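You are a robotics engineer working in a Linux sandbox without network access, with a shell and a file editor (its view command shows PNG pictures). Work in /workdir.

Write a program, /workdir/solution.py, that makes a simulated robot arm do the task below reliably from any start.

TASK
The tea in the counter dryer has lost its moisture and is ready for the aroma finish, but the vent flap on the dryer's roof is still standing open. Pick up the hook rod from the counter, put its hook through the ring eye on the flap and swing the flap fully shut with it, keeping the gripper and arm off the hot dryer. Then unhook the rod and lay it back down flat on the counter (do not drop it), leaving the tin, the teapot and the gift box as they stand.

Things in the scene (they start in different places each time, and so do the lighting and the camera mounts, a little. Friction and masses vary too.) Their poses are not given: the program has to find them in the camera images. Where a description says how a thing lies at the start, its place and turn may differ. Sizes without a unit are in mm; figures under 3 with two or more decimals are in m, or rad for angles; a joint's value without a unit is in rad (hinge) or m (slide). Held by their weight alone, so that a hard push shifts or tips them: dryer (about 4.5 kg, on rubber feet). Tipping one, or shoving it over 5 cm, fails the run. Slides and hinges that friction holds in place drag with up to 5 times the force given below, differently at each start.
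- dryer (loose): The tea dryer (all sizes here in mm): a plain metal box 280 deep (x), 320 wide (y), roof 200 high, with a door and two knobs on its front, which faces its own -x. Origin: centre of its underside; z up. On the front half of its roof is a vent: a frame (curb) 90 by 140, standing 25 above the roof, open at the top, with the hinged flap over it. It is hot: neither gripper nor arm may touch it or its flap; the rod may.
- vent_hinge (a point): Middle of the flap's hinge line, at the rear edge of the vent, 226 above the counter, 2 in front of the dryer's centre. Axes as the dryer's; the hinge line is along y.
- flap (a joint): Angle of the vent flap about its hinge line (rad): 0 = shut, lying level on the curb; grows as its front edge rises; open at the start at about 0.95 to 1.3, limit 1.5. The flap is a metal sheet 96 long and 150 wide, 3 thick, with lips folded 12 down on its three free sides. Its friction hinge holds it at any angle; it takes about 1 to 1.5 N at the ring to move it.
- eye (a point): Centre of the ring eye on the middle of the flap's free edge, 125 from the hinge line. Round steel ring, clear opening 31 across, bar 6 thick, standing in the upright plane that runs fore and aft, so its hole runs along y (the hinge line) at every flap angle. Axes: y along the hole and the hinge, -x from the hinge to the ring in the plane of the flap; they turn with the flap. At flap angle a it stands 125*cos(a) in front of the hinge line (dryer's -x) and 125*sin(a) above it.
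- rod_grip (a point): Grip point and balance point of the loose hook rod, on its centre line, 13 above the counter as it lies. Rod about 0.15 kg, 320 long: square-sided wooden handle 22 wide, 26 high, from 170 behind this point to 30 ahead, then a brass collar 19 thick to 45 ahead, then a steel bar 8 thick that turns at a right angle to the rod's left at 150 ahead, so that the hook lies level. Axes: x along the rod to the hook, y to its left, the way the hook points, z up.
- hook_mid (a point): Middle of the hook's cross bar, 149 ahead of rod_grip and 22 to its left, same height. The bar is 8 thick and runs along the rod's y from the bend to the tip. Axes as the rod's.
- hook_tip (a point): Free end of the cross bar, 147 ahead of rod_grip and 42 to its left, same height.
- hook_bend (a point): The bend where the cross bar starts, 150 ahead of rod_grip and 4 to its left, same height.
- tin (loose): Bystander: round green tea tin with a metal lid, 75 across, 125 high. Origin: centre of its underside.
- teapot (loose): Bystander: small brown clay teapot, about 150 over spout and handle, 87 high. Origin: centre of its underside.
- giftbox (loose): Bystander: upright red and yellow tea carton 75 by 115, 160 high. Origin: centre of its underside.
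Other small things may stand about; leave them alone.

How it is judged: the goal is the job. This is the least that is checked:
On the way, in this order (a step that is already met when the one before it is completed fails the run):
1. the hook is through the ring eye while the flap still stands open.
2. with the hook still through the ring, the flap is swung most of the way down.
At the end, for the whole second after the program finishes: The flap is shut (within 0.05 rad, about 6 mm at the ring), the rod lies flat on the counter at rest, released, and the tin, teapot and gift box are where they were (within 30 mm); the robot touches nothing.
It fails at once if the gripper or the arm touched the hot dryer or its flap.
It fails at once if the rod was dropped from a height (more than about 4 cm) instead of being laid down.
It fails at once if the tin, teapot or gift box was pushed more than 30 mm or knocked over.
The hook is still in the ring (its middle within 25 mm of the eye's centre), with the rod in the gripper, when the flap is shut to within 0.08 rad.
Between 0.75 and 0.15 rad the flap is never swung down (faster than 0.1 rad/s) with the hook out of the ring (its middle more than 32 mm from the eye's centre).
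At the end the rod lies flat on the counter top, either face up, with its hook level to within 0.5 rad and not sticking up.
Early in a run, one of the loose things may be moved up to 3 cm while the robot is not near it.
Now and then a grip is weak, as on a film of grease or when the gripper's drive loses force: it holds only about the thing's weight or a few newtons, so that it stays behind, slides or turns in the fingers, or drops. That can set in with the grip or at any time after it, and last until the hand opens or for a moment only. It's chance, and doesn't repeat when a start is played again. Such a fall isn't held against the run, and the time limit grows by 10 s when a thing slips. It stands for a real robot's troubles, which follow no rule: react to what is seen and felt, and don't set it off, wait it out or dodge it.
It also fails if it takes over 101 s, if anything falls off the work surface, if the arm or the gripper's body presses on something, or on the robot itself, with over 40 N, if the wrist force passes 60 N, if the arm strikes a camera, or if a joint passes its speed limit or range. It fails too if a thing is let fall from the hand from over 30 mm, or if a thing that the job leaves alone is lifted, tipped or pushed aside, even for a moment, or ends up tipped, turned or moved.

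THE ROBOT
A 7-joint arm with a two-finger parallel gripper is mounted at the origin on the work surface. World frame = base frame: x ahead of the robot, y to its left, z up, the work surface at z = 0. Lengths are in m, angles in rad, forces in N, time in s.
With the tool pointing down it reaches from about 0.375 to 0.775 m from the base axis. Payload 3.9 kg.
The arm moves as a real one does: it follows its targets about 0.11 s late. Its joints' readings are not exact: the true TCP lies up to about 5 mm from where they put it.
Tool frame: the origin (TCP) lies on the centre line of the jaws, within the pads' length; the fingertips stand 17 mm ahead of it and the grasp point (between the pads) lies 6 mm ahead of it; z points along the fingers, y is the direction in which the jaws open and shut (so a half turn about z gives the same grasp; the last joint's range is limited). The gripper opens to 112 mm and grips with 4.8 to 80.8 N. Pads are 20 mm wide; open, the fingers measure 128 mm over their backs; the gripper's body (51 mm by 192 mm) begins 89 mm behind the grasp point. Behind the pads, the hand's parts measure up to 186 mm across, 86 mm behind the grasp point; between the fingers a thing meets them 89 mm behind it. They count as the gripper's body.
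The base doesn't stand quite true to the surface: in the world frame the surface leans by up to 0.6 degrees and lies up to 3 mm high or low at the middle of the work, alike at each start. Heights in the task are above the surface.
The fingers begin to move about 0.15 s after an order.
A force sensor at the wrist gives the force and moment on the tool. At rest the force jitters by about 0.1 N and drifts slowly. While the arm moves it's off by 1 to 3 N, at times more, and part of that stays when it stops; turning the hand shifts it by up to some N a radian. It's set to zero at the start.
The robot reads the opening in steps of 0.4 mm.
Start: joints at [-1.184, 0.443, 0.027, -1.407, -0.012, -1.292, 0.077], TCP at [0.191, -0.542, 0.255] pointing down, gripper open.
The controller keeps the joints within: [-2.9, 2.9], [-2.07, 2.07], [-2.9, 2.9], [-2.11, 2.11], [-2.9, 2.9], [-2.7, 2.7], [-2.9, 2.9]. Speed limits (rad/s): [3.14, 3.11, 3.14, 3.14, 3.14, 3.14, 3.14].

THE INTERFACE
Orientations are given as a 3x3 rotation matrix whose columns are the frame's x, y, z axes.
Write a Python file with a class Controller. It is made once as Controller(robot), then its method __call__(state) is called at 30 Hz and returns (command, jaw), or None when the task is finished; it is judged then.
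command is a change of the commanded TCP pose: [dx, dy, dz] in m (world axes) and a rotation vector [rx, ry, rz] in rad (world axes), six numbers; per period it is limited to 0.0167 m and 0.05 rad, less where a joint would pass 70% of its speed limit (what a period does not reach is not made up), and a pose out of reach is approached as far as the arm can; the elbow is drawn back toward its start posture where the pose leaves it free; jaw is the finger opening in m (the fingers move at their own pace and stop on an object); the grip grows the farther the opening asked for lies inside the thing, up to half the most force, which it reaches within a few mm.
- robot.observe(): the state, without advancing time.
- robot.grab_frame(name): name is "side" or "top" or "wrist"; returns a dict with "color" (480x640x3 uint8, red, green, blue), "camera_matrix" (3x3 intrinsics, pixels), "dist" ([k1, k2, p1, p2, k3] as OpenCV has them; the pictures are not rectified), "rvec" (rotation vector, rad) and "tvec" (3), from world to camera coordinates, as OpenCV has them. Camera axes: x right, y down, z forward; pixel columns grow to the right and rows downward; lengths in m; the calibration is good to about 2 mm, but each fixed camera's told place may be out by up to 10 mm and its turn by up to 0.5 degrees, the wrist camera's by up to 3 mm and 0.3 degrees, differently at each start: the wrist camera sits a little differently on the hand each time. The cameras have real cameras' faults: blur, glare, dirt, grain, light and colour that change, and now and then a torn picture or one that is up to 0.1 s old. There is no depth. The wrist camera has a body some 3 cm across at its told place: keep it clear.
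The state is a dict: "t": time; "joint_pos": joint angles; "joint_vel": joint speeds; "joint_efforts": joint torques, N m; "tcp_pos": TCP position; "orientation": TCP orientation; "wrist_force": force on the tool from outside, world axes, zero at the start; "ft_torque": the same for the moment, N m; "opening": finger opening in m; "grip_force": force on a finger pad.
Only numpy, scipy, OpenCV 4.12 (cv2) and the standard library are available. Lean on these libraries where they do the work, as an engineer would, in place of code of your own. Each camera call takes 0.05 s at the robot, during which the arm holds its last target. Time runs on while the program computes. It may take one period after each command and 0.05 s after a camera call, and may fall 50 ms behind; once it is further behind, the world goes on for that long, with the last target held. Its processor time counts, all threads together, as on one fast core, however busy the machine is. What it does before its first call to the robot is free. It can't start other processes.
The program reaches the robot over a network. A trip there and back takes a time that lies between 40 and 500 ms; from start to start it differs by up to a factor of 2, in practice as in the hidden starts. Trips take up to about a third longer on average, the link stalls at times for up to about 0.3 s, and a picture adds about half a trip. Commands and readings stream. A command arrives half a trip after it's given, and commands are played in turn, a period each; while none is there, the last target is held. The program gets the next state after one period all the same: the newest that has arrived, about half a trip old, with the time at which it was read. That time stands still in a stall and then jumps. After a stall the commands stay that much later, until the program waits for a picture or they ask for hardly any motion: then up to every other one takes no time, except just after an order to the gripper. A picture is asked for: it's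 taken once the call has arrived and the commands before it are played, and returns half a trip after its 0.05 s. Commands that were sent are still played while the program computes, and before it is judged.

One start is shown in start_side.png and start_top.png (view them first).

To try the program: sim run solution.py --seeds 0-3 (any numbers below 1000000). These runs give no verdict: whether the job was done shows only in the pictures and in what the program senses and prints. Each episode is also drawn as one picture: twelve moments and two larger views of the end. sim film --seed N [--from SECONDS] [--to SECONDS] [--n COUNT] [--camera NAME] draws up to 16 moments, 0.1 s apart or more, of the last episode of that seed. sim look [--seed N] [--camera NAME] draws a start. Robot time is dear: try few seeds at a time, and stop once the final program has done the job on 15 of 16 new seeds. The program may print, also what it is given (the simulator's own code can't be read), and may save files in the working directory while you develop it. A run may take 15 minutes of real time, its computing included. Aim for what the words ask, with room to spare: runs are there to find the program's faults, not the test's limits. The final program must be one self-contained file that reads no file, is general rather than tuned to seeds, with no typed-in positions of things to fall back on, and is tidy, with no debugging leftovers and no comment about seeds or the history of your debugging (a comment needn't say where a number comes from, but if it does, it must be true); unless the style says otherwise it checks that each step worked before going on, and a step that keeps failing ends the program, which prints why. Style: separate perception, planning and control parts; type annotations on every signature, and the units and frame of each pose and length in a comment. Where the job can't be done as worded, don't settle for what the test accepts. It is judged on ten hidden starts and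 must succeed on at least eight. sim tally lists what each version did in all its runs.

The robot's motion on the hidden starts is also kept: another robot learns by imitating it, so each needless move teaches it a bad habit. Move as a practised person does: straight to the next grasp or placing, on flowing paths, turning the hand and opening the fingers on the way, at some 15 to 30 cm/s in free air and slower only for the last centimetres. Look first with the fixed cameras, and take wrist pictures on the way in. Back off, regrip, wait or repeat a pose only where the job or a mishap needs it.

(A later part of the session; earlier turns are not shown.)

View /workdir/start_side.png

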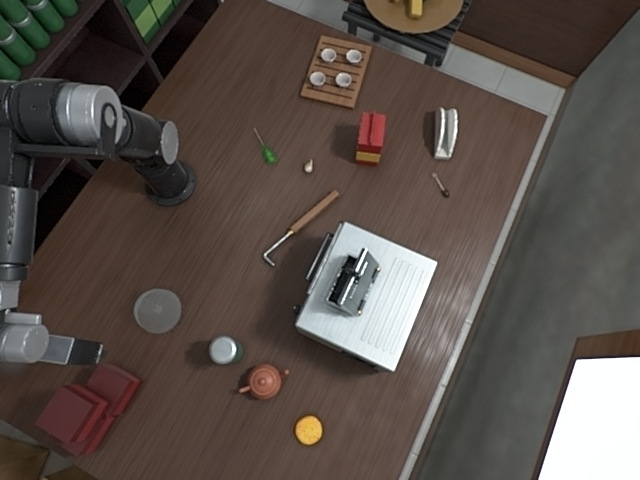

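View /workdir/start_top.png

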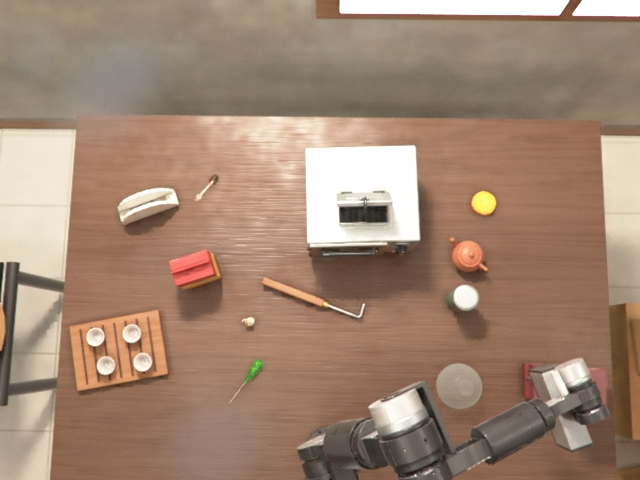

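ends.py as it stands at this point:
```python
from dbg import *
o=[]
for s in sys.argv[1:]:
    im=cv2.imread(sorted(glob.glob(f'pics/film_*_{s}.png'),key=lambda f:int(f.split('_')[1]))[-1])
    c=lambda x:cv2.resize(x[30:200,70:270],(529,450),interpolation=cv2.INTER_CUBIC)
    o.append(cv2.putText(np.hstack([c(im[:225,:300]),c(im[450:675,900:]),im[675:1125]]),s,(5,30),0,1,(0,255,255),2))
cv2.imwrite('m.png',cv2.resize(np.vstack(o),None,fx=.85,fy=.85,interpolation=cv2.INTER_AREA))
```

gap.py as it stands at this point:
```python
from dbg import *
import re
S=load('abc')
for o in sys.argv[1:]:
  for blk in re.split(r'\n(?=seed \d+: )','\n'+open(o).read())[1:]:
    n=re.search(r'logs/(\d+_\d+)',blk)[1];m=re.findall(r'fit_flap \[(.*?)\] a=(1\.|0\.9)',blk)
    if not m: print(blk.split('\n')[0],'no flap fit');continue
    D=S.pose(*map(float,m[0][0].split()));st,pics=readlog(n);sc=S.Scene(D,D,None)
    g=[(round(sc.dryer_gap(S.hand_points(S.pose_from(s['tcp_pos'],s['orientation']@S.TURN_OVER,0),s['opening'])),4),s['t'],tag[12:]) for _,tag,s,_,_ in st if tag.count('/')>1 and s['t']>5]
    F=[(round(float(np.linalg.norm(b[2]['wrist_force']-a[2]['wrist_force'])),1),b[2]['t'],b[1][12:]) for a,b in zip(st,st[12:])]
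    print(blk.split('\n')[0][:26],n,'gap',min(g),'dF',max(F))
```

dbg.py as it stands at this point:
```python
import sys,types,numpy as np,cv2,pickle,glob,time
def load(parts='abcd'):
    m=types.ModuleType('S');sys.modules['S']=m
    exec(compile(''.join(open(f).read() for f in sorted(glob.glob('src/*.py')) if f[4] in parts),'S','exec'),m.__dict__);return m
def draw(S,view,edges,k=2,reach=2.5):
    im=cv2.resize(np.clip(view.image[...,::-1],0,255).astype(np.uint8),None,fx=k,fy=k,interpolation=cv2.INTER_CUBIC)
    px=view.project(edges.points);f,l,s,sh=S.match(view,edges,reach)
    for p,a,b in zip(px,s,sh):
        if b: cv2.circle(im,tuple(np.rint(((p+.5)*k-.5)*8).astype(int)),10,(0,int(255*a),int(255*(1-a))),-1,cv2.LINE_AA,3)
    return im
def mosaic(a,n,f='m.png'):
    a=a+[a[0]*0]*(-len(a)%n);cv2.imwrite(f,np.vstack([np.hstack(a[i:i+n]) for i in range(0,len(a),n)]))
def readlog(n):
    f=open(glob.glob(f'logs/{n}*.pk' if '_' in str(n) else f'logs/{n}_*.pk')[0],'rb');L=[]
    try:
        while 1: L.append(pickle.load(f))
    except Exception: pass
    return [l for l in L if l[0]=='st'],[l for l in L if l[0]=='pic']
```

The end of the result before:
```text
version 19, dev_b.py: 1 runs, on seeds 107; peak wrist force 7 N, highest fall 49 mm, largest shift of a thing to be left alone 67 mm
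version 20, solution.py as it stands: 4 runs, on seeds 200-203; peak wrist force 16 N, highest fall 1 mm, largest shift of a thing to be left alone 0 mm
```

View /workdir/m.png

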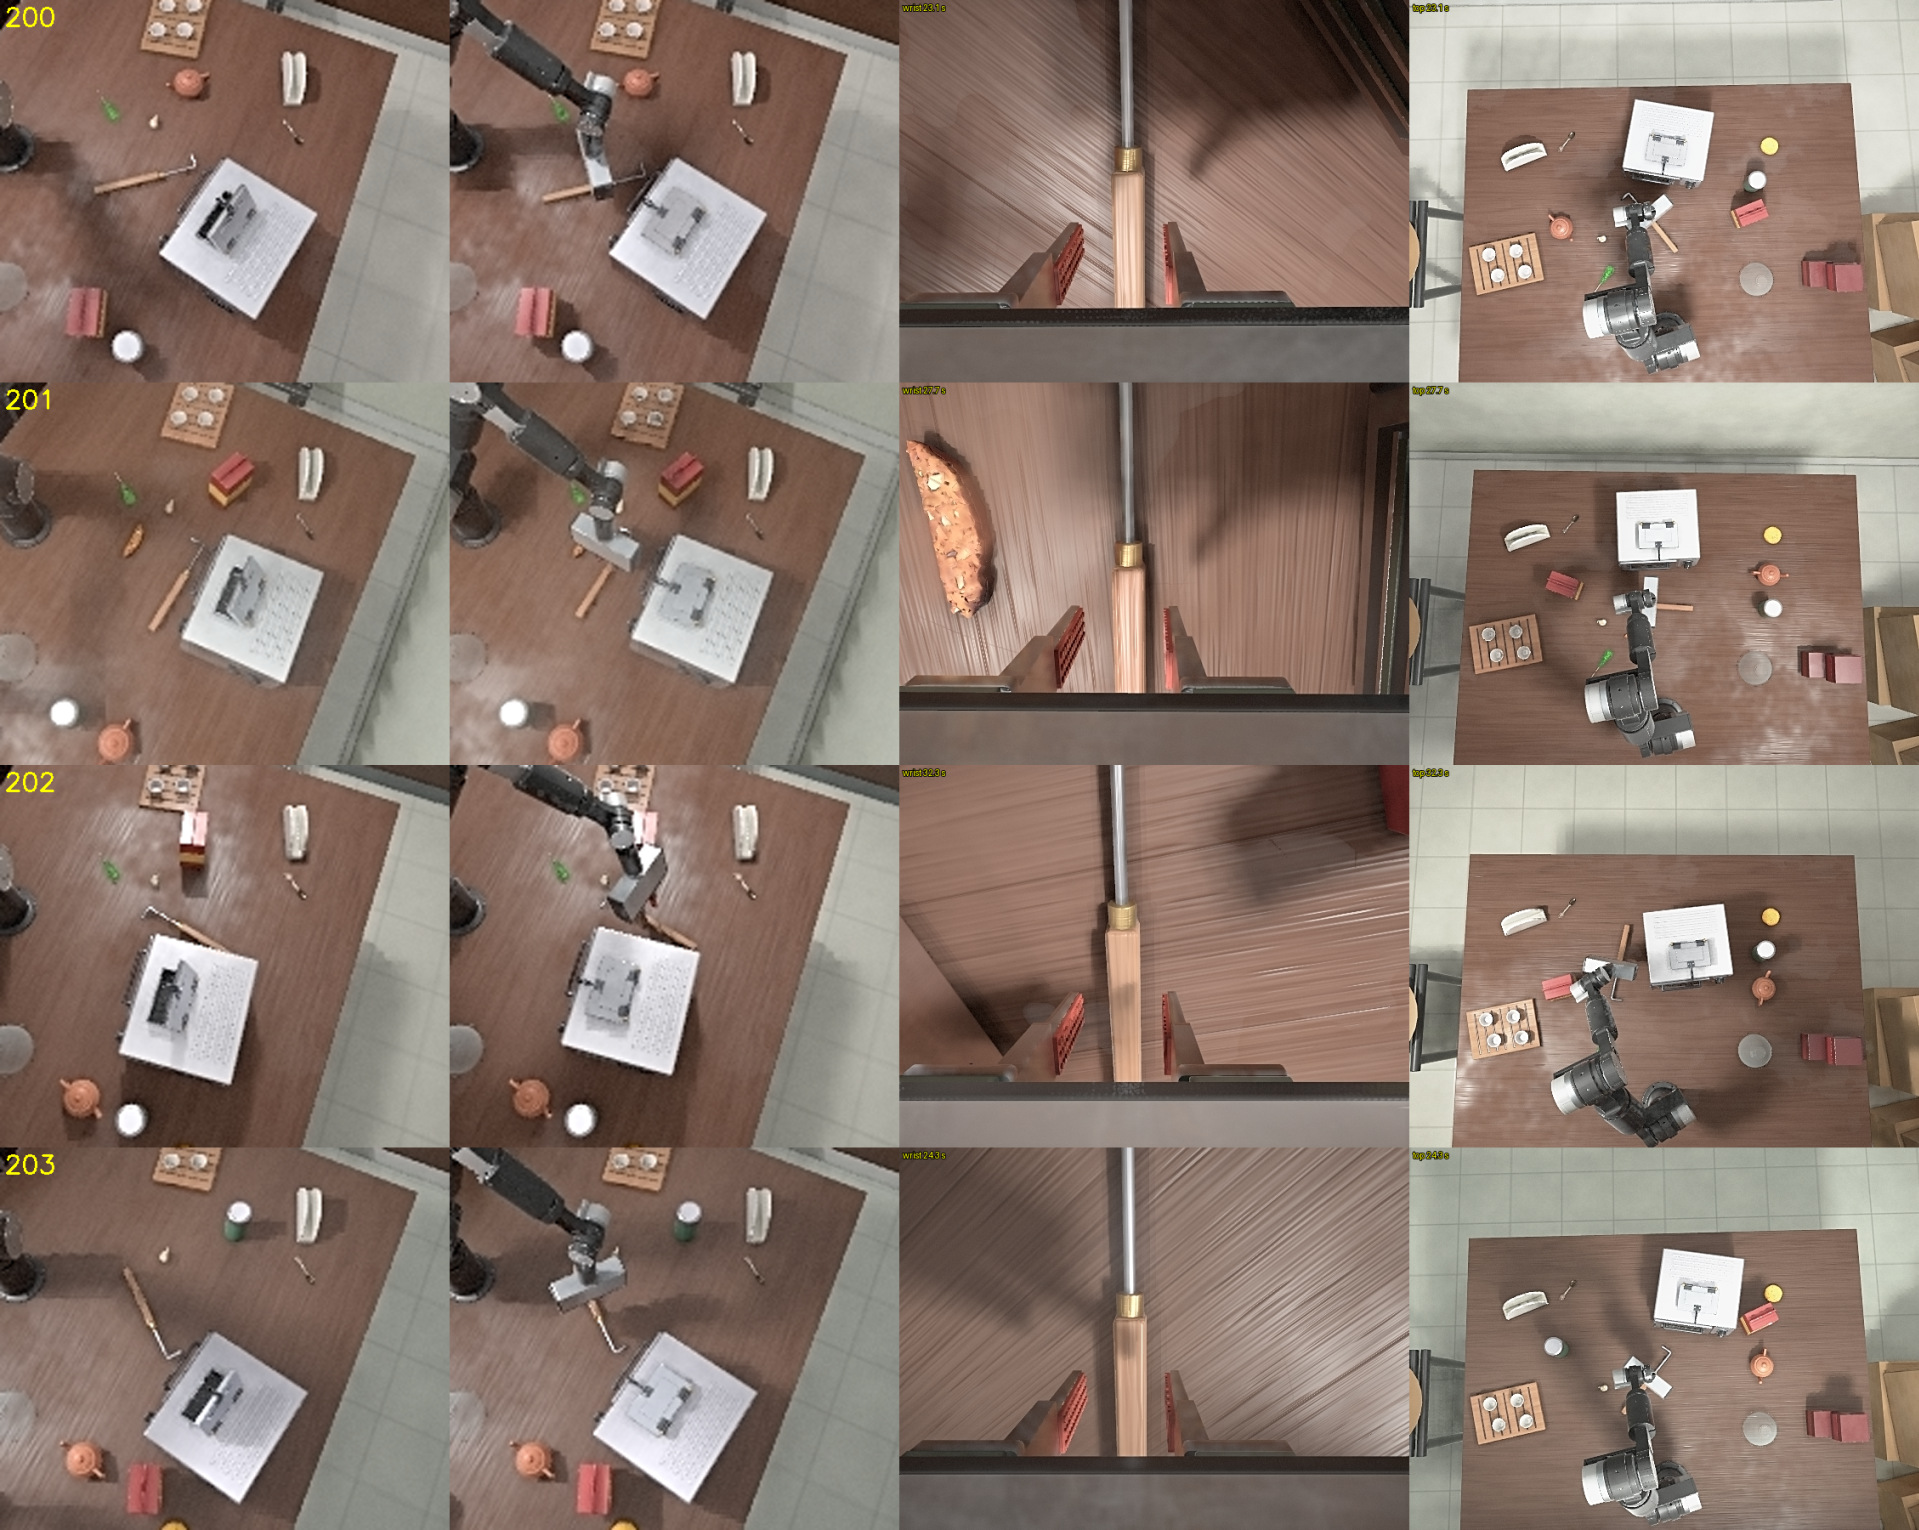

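```bash
cd /workdir && for s in 204 205 206 207; do sim run solution.py --seeds $s --film > f$s.txt & done; wait; cat f20[4-7].txt | grep -vE '^1 run|printed|drawn'; python3 ends.py 204 205 206 207; sim tally | tail -1
```

View /workdir/m.png

```text
seed 204: ran (41.3 s, 1.1 s of it while the program computed)
  peaks (forces smoothed over 0.04 s; joint_speed as a share of its limit): {'wrist_N': 51.82, 'joint_speed': 0.48}
    Setback at 20.2 s: the flap was not felt to reach its stop.
    Done: the flap is shut and the rod lies on the counter.
seed 205: ran (7.83 s, 1.12 s of it while the program computed)
  peaks (forces smoothed over 0.04 s; joint_speed as a share of its limit): {'wrist_N': 1.12, 'joint_speed': 0.11}
    Stopped: the rod cannot be reached without touching the dryer.
seed 206: ran (29.27 s, 0.86 s of it while the program computed)
  peaks (forces smoothed over 0.04 s; joint_speed as a share of its limit): {'wrist_N': 8.98, 'joint_speed': 0.24}
    Done: the flap is shut and the rod lies on the counter.
seed 207: ran (30.22 s, 1.02 s of it while the program computed)
  peaks (forces smoothed over 0.04 s; joint_speed as a share of its limit): {'wrist_N': 3.3, 'joint_speed': 0.58}
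    Poor grip at 9.6 s: taking hold again.
    Done: the flap is shut and the rod lies on the counter.
version 20, solution.py as it stands: 8 runs, on seeds 200-207; peak wrist force 52 N, highest fall 1 mm, largest shift of a thing to be left alone 0 mm
```

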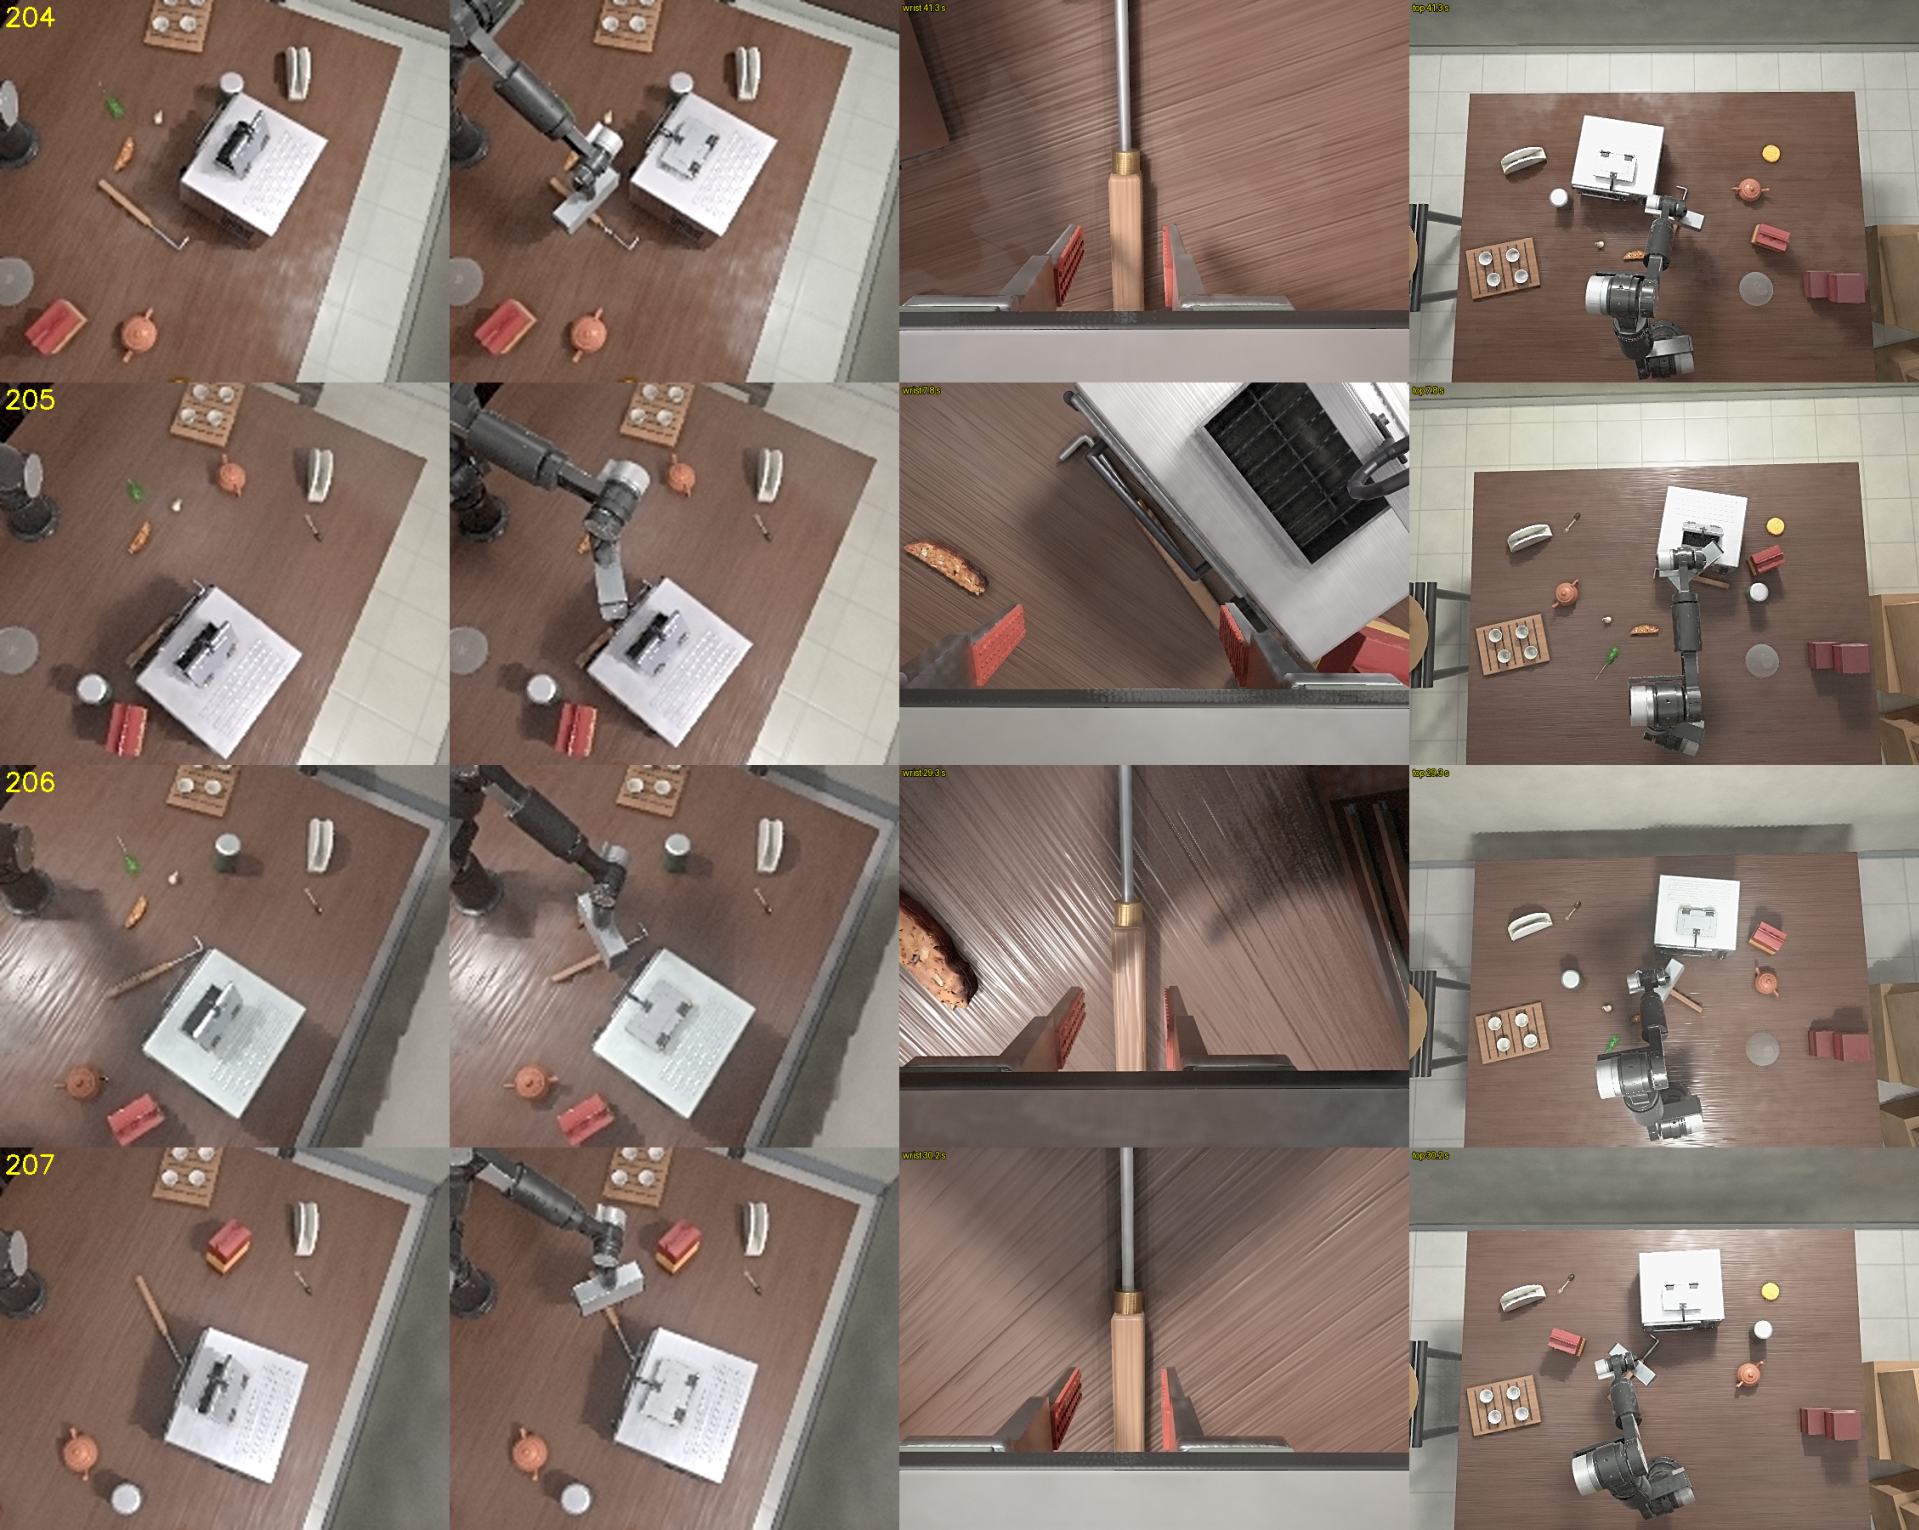

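```bash
cd /workdir && sim film --seed 204 --from 13 --to 25 --n 16 --camera wrist;  sim film --seed 204 --from 13 --to 25 --n 16 --camera side; sim film --seed 207 --from 4 --to 14 --n 12 --camera wrist
```

View /workdir/pics/part_16_204.png

View /workdir/pics/part_17_204.png

View /workdir/pics/part_18_207.png

```text
picture: /workdir/pics/part_16_204.png
picture: /workdir/pics/part_17_204.png
picture: /workdir/pics/part_18_207.png
```

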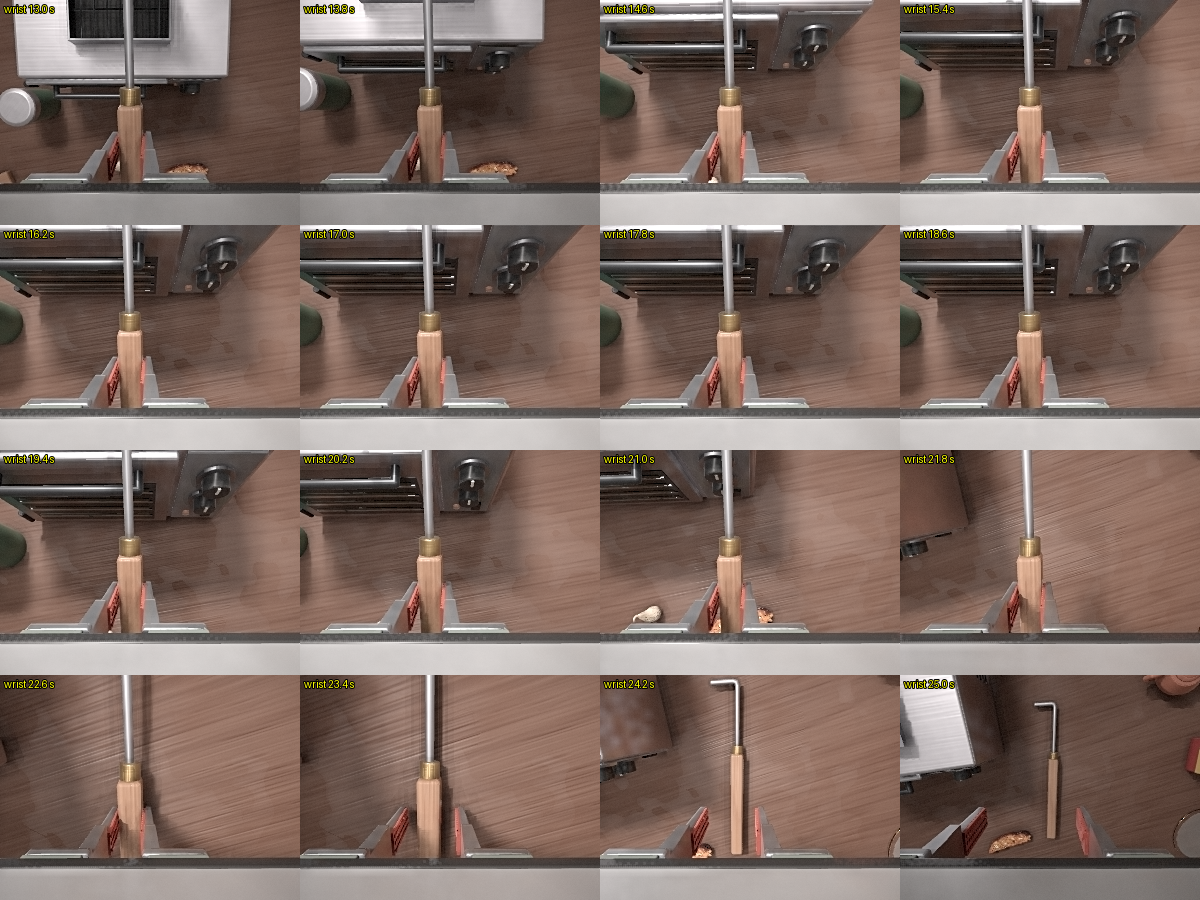

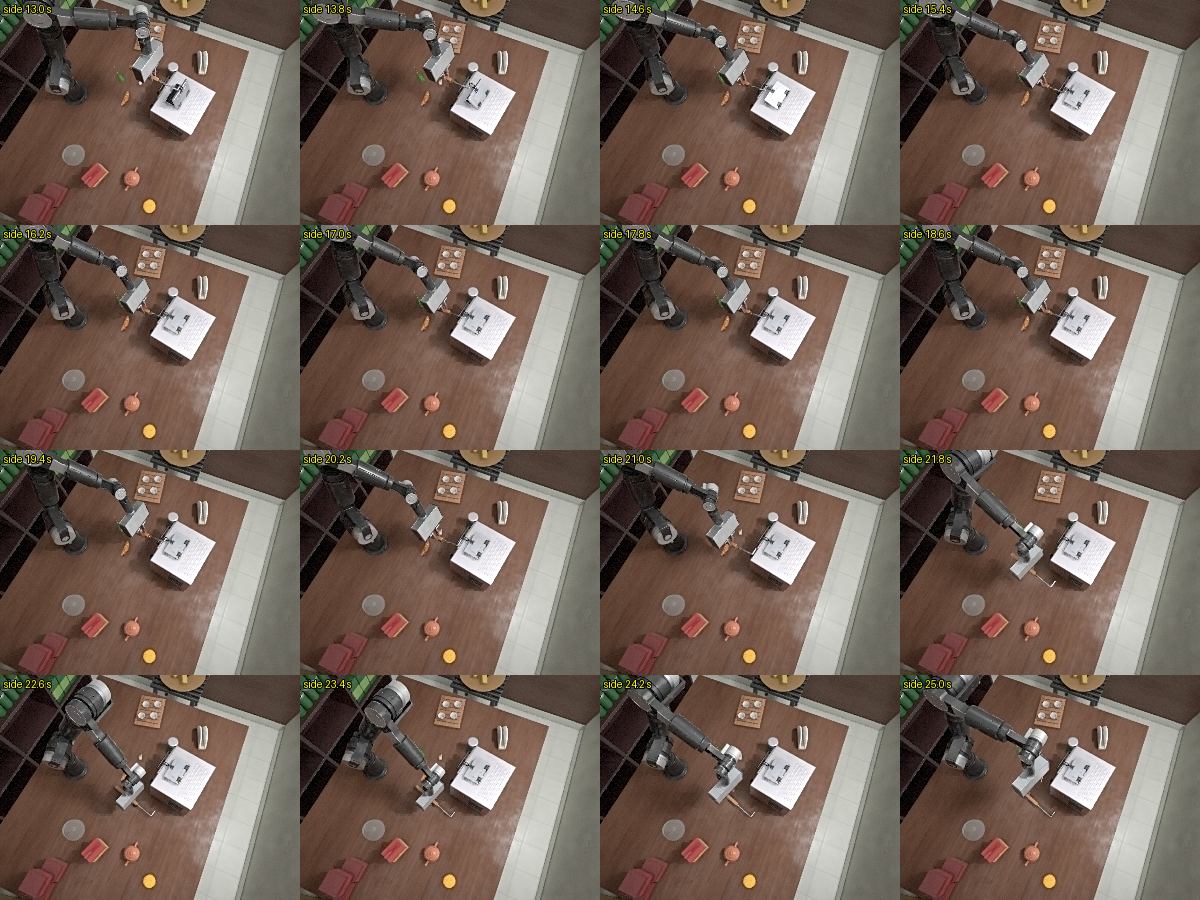

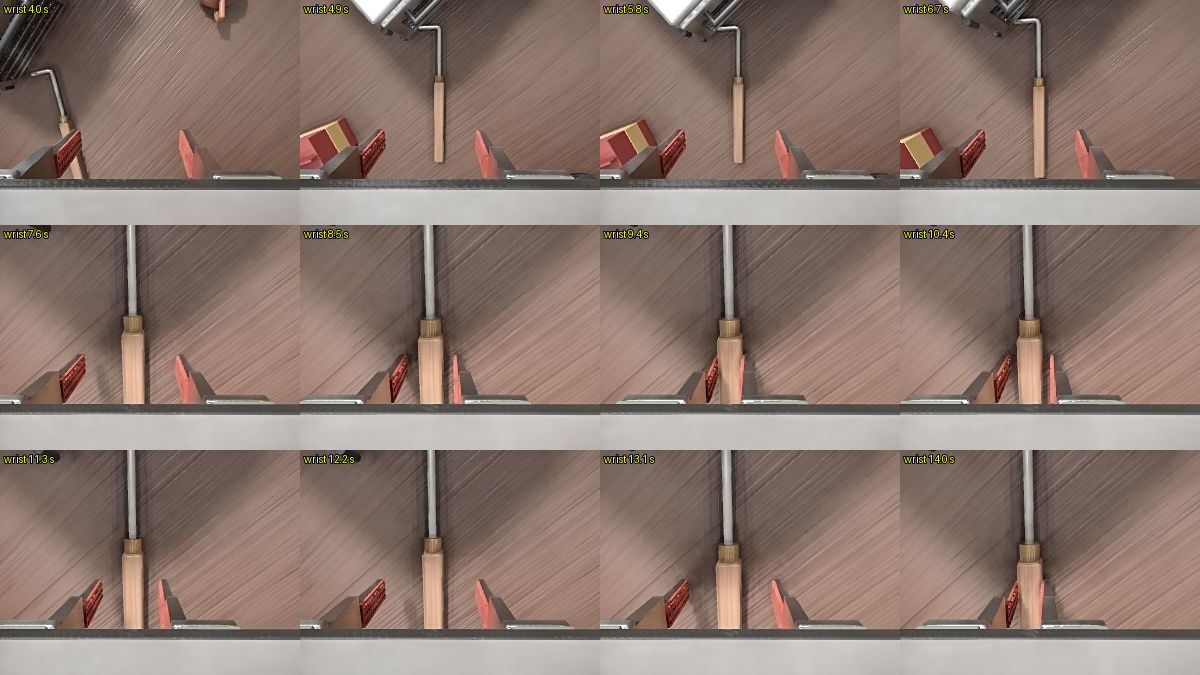

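```bash
cd /workdir && sim film --seed 207 --from 8.8 --to 10.0 --n 6 --camera wrist; for s in 204 205 207; do sim run dev.py --seeds $s --film > o$s.txt & done; wait; cat o204.txt o205.txt o207.txt| grep -vE 'find_dryer'; python3 gap.py o204.txt o207.txt
```

View /workdir/pics/part_19_207.png

```text
picture: /workdir/pics/part_19_207.png
seed 204: ran (29.76 s, 1.01 s of it while the program computed)
  peaks (forces smoothed over 0.04 s; joint_speed as a share of its limit): {'wrist_N': 6.0, 'joint_speed': 0.47}
  printed:
    logs/22_27478.pk
      find_rod 0.99
      fit_dryer [ 0.7387  0.1632  0.     -0.1647] 0.91
      fit_lying_rod [ 0.4894 -0.0667  0.013  -0.307 ] 0.94
      plan_grasp gap 0.031 spot 0.0 tight False w 0.088 entry [-0. -0.] final [0. 0.]
      fit_dryer [ 0.7287  0.1715  0.     -0.1674] 0.99
      fit_dryer [ 0.7289  0.1712  0.     -0.1671] 0.99
      dryer shift False [0. 0.] 4.3333
      camera_error [ 0.001  -0.0011  0.0005]
      find_rod 1.00
      fit_lying_rod [ 0.4818 -0.0572  0.013  -0.3095] 0.97
      fit_dryer [ 0.7348  0.1721  0.     -0.167 ] 0.73
      plan_grasp gap 0.034 spot 0.0 tight False w 0.088 entry [-0. -0.] final [0. 0.]
      rod_shift 0.0095 26
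    Setback at 8.4 s: the grip gave way while carrying.
      plan_lay_down held [ 0.0095  0.     -0.0105  0.      0.      0.    ] lean -0.00
      plan_grasp gap 0.027 spot 0.0 tight False w 0.088 entry [-0.      0.0022] final [0. 0.]
      find_rod 1.00
      fit_lying_rod [ 0.4919 -0.0599  0.0132 -0.3111] 0.97
      fit_dryer [ 0.7347  0.1717  0.0002 -0.1681] 0.73
      plan_grasp gap 0.025 spot 0.0 tight False w 0.088 entry [ 0. -0.] final [0. 0.]
      rod_shift 0.0005 22
      rod_shift 0.0005 15
      fit_dryer [ 0.7332  0.1716  0.0002 -0.1702] 0.97
      fit_flap [ 0.7324  0.1713 -0.0001 -0.1709] a=1.145 0.69
      swing True drag 2.7 delay 0.47 t 22.7
      rod_shift 0.0008 8
      fit_dryer [ 0.7283  0.1712 -0.0001 -0.1705] 0.99
      fit_flap [ 0.728   0.1709 -0.0001 -0.1682] a=0.079 0.83
      plan_lay_down held [ 0.0005  0.     -0.0106  0.     -0.0321  0.    ] lean 0.03
    Done: the flap is shut and the rod lies on the counter.
seed 204 drawn, picture: /workdir/pics/film_39_204.png
1 run
seed 205: ran (7.91 s, 1.12 s of it while the program computed)
  peaks (forces smoothed over 0.04 s; joint_speed as a share of its limit): {'wrist_N': 1.12, 'joint_speed': 0.11}
  printed:
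    logs/24_27475.pk
      find_rod 0.88
      fit_dryer [ 0.7601 -0.1546  0.     -0.1903] 0.97
      fit_lying_rod [ 0.572  -0.0861  0.013   1.2882] 0.83
      plan_grasp gap 0.013 spot -0.07 tight True w 0.112 entry [-0.63 -0.55] final [-0.07  0.09]
      fit_dryer [ 0.7496 -0.131   0.     -0.1769] 0.96
      fit_dryer [ 0.758  -0.1549  0.     -0.1869] 0.98
      dryer shift True [-0.0084  0.0238] 5.3167
      camera_error [-0.0023 -0.0021 -0.0012]
      find_rod 0.62
      fit_lying_rod [ 0.5688 -0.0937  0.0129  1.2961] 0.75
      fit_dryer [ 0.7478 -0.1381 -0.0001 -0.1953] 0.95
      plan_grasp None
    Stopped: the rod cannot be reached without touching the dryer.
seed 205 drawn, picture: /workdir/pics/film_38_205.png
1 run
seed 207: ran (35.16 s, 1.02 s of it while the program computed)
  peaks (forces smoothed over 0.04 s; joint_speed as a share of its limit): {'wrist_N': 3.14, 'joint_speed': 0.58}
  printed:
    logs/23_27471.pk
      find_rod 0.93
      fit_dryer [ 0.7531 -0.0738  0.      0.0608] 0.98
      fit_lying_rod [ 0.4433  0.0912  0.013  -0.6957] 0.90
      plan_grasp gap 0.040 spot 0.0 tight False w 0.088 entry [-0. -0.] final [0. 0.]
      fit_dryer [ 0.7597 -0.068   0.      0.056 ] 0.95
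      fit_dryer [ 0.7607 -0.0678  0.      0.0565] 0.96
      dryer shift False [0. 0.] 4.9917
      camera_error [-0.0021 -0.0024  0.0002]
      find_rod 0.99
      fit_lying_rod [ 0.4691  0.1022  0.0165 -0.7096] 0.98
      fit_dryer [ 0.765  -0.0747  0.0035  0.0608] 0.33
      plan_grasp gap 0.024 spot 0.0 tight False w 0.088 entry [ 0. -0.] final [0. 0.]
      rod_shift 0.0020 19
    Poor grip at 9.5 s: taking hold again.
      plan_grasp gap 0.024 spot 0.0 tight False w 0.088 entry [ 0. -0.] final [0. 0.]
      find_rod 0.65
      close look [-0.0005 -0.0005  0.0002]
      rod_shift 0.0020 18
    Poor grip at 14.5 s: taking hold again.
      plan_grasp gap 0.025 spot 0.0 tight False w 0.088 entry [ 0. -0.] final [0. 0.]
      find_rod 0.65
      close look [ 0.0004 -0.001   0.0002]
      rod_shift 0.0018 15
      rod_shift -0.0002 13
      fit_dryer [ 0.7651 -0.0767  0.0035  0.0339] 0.88
      fit_flap [ 0.7647 -0.0765  0.0028  0.0329] a=0.962 0.61
      swing True drag 1.6 delay 0.57 t 27.0
      rod_shift 0.0003 12
      fit_dryer [ 0.7603 -0.0684  0.0028  0.0521] 0.96
      fit_flap [ 0.7599 -0.0687  0.0027  0.052 ] a=0.005 0.78
      plan_drag [-0.0152  0.013  -0.    ]
      plan_lay_down held [ 0.0018  0.     -0.0102  0.     -0.0213  0.    ] lean 0.02
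    Done: the flap is shut and the rod lies on the counter.
seed 207 drawn, picture: /workdir/pics/film_37_207.png
1 run
seed 204: ran (29.76 s, 1. 22_27478 gap (0.0196, 13.5167, 'pick_up/close_on_rod/follow') dF (8.7, 15.9583, 'shut_flap/follow')
seed 207: ran (35.16 s, 1. 23_27471 gap (0.0389, 7.7417, 'pick_up/close_on_rod/follow') dF (6.8, 21.5917, 'shut_flap/follow')
```

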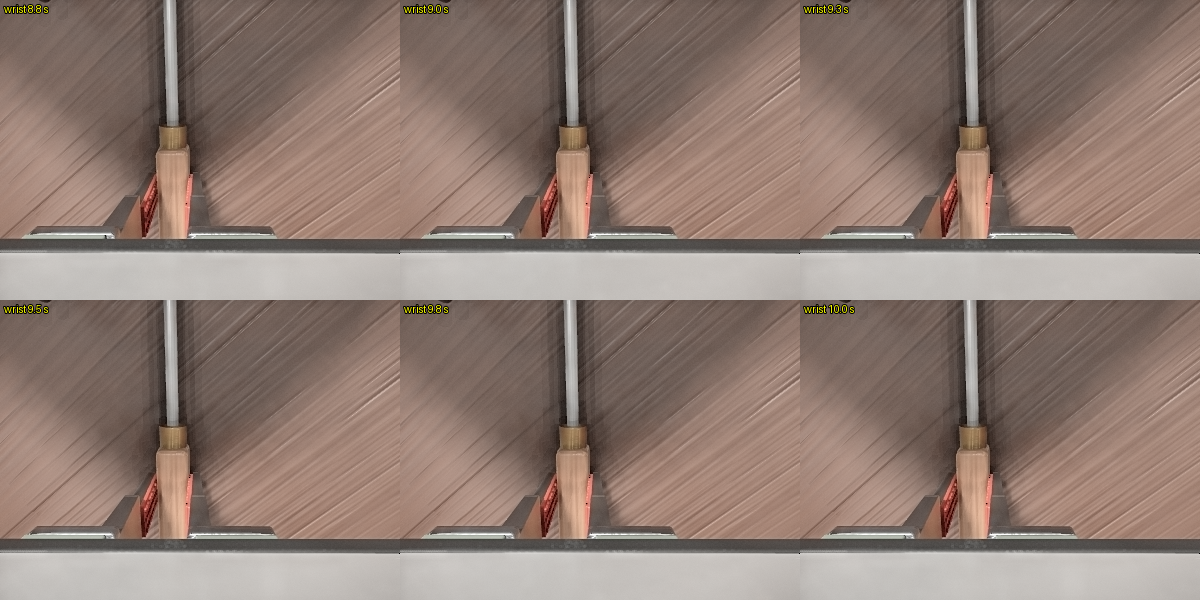

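```bash
cd /workdir && python3 -c "
from dbg import *
np.set_printoptions(precision=3,suppress=True,linewidth=200)
for n,R in (('23_27471',((8,10.2),(13,15),(18,20.5))),('22_27478',((7.2,10),))):
  st,p=readlog(n);print(n)
  for i,(_,tag,s,tg,j) in enumerate(st):
    if any(a<s['t']<b for a,b in R) and i%3==0: print('%.2f'%s['t'],tag[-22:],'o %.4f g %.1f z %.4f'%(s['opening'],s['grip_force'],s['tcp_pos'][2]),s['wrist_force'].round(1),j)
"
```

```text
23_27471
8.08 k_up/close_on_rod/wait o 0.0724 g 0.0 z 0.0264 [ 0.1  0.6 -0.3] 0.0
8.21 k_up/close_on_rod/wait o 0.0586 g 0.0 z 0.0267 [ 0.6  0.2 -0.1] 0.0
8.30 k_up/close_on_rod/wait o 0.0490 g 0.0 z 0.0268 [-0.3  0.2 -0.5] 0.0
9.01 ick_up/check_grip/wait o 0.0218 g 8.9 z 0.0270 [-0.2  0.3 -1.2] 0.0
9.12 ick_up/check_grip/wait o 0.0218 g 8.9 z 0.0271 [-0.3  0.4 -1.2] 0.0
9.15 ick_up/check_grip/wait o 0.0218 g 8.9 z 0.0271 [-0.4  0.4 -1. ] 0.0
9.22 ick_up/check_grip/wait o 0.0218 g 8.9 z 0.0271 [-0.4  0.5 -1.2] 0.0
9.36 ick_up/check_grip/wait o 0.0218 g 8.9 z 0.0271 [-0.5  0.5 -1.4] 0.0
9.49 ick_up/check_grip/wait o 0.0218 g 8.9 z 0.0273 [-0.3  1.1  0.3] 0.0
9.55 pt/pick_up/let_go/wait o 0.0218 g 8.9 z 0.0272 [-0.2  1.1  0.3] 0.046
9.62 pt/pick_up/let_go/wait o 0.0218 g 8.9 z 0.0272 [0.  0.8 0.5] 0.046
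9.79 pt/pick_up/let_go/wait o 0.0218 g 8.9 z 0.0271 [ 0.8  0.7 -0. ] 0.046
9.92 pt/pick_up/let_go/wait o 0.0218 g 8.9 z 0.0271 [0.9 0.9 0.3] 0.046
9.96 pt/pick_up/let_go/wait o 0.0218 g 8.9 z 0.0271 [0.7 1.1 0.4] 0.046
10.06 pt/pick_up/let_go/wait o 0.0222 g 0.1 z 0.0271 [ 0.6  1.  -0.2] 0.046
13.09 k_up/close_on_rod/wait o 0.0636 g 0.0 z 0.0271 [ 0.   0.4 -0.6] 0.0
13.20 k_up/close_on_rod/wait o 0.0517 g 0.0 z 0.0271 [-0.1  0.3 -0.4] 0.0
13.29 ick_up/check_grip/wait o 0.0421 g 0.0 z 0.0272 [ 0.   0.5 -0.4] 0.0
14.01 ick_up/check_grip/wait o 0.0218 g 16.5 z 0.0272 [ 0.1  0.4 -1.8] 0.0
14.08 ick_up/check_grip/wait o 0.0218 g 16.5 z 0.0272 [-0.1  0.5 -1.9] 0.0
14.18 ick_up/check_grip/wait o 0.0218 g 16.5 z 0.0272 [-0.2  0.7 -1.8] 0.0
14.31 ick_up/check_grip/wait o 0.0218 g 16.5 z 0.0272 [-0.2  0.6 -1.8] 0.0
14.40 ick_up/check_grip/wait o 0.0218 g 16.5 z 0.0272 [-0.1  0.5 -1.7] 0.0
14.51 pt/pick_up/let_go/wait o 0.0218 g 16.5 z 0.0274 [-0.2  0.7 -1.9] 0.046
14.59 pt/pick_up/let_go/wait o 0.0218 g 16.5 z 0.0275 [-0.4  0.6 -1.6] 0.046
14.68 pt/pick_up/let_go/wait o 0.0218 g 16.5 z 0.0276 [-0.4  0.4 -1.5] 0.046
14.79 pt/pick_up/let_go/wait o 0.0218 g 16.5 z 0.0277 [-0.7  0.9  0.5] 0.046
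14.86 pt/pick_up/let_go/wait o 0.0218 g 16.5 z 0.0276 [-0.1  1.   1.4] 0.046
14.91 pt/pick_up/let_go/wait o 0.0218 g 16.5 z 0.0276 [0.3 0.9 1.3] 0.046
18.07 k_up/close_on_rod/wait o 0.0728 g 0.0 z 0.0273 [-0.1  0.7  0.1] 0.0
18.17 k_up/close_on_rod/wait o 0.0617 g 0.0 z 0.0273 [-0.2  0.6  0. ] 0.0
18.27 k_up/close_on_rod/wait o 0.0498 g 0.0 z 0.0272 [-0.1  0.6 -0.1] 0.0
18.37 tempt/shut_flap/follow o 0.0406 g 0.0 z 0.0272 [-0.   0.5 -0.3] 0.0
19.07 tempt/shut_flap/follow o 0.0218 g 40.4 z 0.0272 [-0.3  1.2  0.4] 0.0
19.23 tempt/shut_flap/follow o 0.0218 g 40.4 z 0.0273 [-0.   0.6 -2.1] 0.0
19.33 tempt/shut_flap/follow o 0.0218 g 40.4 z 0.0273 [ 0.   0.6 -2.1] 0.0
19.38 tempt/shut_flap/follow o 0.0218 g 40.4 z 0.0273 [ 0.1  0.5 -2. ] 0.0
19.48 tempt/shut_flap/follow o 0.0218 g 40.4 z 0.0273 [-0.   0.4 -1.7] 0.0
19.62 tempt/shut_flap/follow o 0.0218 g 40.4 z 0.0292 [ 0.2 -0.1 -2.1] 0.0
19.70 tempt/shut_flap/follow o 0.0218 g 40.4 z 0.0334 [ 1.   1.2 -1.5] 0.0
19.77 tempt/shut_flap/follow o 0.0218 g 40.4 z 0.0391 [ 1.1  0.1 -1.6] 0.0
19.87 tempt/shut_flap/follow o 0.0218 g 40.4 z 0.0521 [ 0.4  0.7 -1.7] 0.0
20.03 tempt/shut_flap/follow o 0.0218 g 40.4 z 0.0889 [-1.   2.4 -3.4] 0.0
20.12 tempt/shut_flap/follow o 0.0218 g 40.4 z 0.1104 [-0.2  0.9 -0.1] 0.0
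20.24 tempt/shut_flap/follow o 0.0218 g 40.4 z 0.1423 [ 0.9  1.1 -0.3] 0.0
20.34 tempt/shut_flap/follow o 0.0218 g 40.4 z 0.1698 [-0.4  0.9 -2.9] 0.0
20.44 tempt/shut_flap/follow o 0.0218 g 40.4 z 0.1976 [-0.5  1.5 -3.3] 0.0
22_27478
7.32 k_up/close_on_rod/wait o 0.0586 g 0.0 z 0.0232 [ 0.1 -0.8  0.1] 0.0
7.41 k_up/close_on_rod/wait o 0.0483 g 0.1 z 0.0233 [ 0.1 -0.8  0.1] 0.0
7.50 k_up/close_on_rod/wait o 0.0398 g 0.2 z 0.0234 [ 0.3 -0.9 -0.1] 0.0
7.99 tempt/shut_flap/follow o 0.0218 g 40.4 z 0.0236 [ 0.1 -0.9 -0.6] 0.0
8.14 tempt/shut_flap/follow o 0.0218 g 40.4 z 0.0236 [ 0.3 -0.8 -1.4] 0.0
8.21 tempt/shut_flap/follow o 0.0218 g 18.8 z 0.0236 [ 0.1 -1.1  0.8] 0.0
8.37 tempt/shut_flap/follow o 0.0218 g 11.9 z 0.0238 [ 1.2 -0.8 -1.5] 0.0
8.44 /attempt/lay_down/wait o 0.0218 g 11.9 z 0.0242 [ 0.5 -1.  -1. ] 0.0
8.57 /attempt/lay_down/wait o 0.0218 g 40.4 z 0.0304 [-0.4  0.7 -3.7] 0.0
8.68 /attempt/lay_down/wait o 0.0218 g 40.4 z 0.0480 [ 0.3  0.7 -3.5] 0.0
8.77 ttempt/lay_down/follow o 0.0218 g 40.4 z 0.0650 [ 1.1 -2.9  1.2] 0.0
8.86 ttempt/lay_down/follow o 0.0218 g 40.4 z 0.0701 [ 0.4 -0.1 -0. ] 0.0
8.97 ttempt/lay_down/follow o 0.0218 g 40.4 z 0.0702 [ 0.8 -0.5 -1.3] 0.0
9.06 ttempt/lay_down/follow o 0.0218 g 40.4 z 0.0703 [-0.  -0.5 -1.5] 0.0
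9.14 ttempt/lay_down/follow o 0.0218 g 40.4 z 0.0704 [-0.4 -0.5 -1. ] 0.0
9.27 ttempt/lay_down/follow o 0.0218 g 40.4 z 0.0633 [ 1.2 -0.5  0.2] 0.0
9.37 t/lay_down/let_go/wait o 0.0218 g 40.4 z 0.0498 [ 1.4 -0.6 -1.5] 0.046
9.46 t/lay_down/let_go/wait o 0.0218 g 40.4 z 0.0388 [ 0.2 -1.7 -3.7] 0.046
9.57 t/lay_down/let_go/wait o 0.0218 g 40.4 z 0.0316 [ 0.5  0.5 -1.3] 0.046
9.68 t/lay_down/let_go/wait o 0.0218 g 40.4 z 0.0283 [ 0.1 -0.2 -1.8] 0.046
9.78 t/lay_down/let_go/wait o 0.0218 g 10.9 z 0.0272 [ 0.4 -0.5 -0.7] 0.046
9.88 attempt/pick_up/follow o 0.0303 g 0.0 z 0.0273 [ 0.3 -0.4  0.8] 0.046
9.97 attempt/pick_up/follow o 0.0421 g 0.0 z 0.0274 [ 0.  -0.3  0.2] 0.046
```

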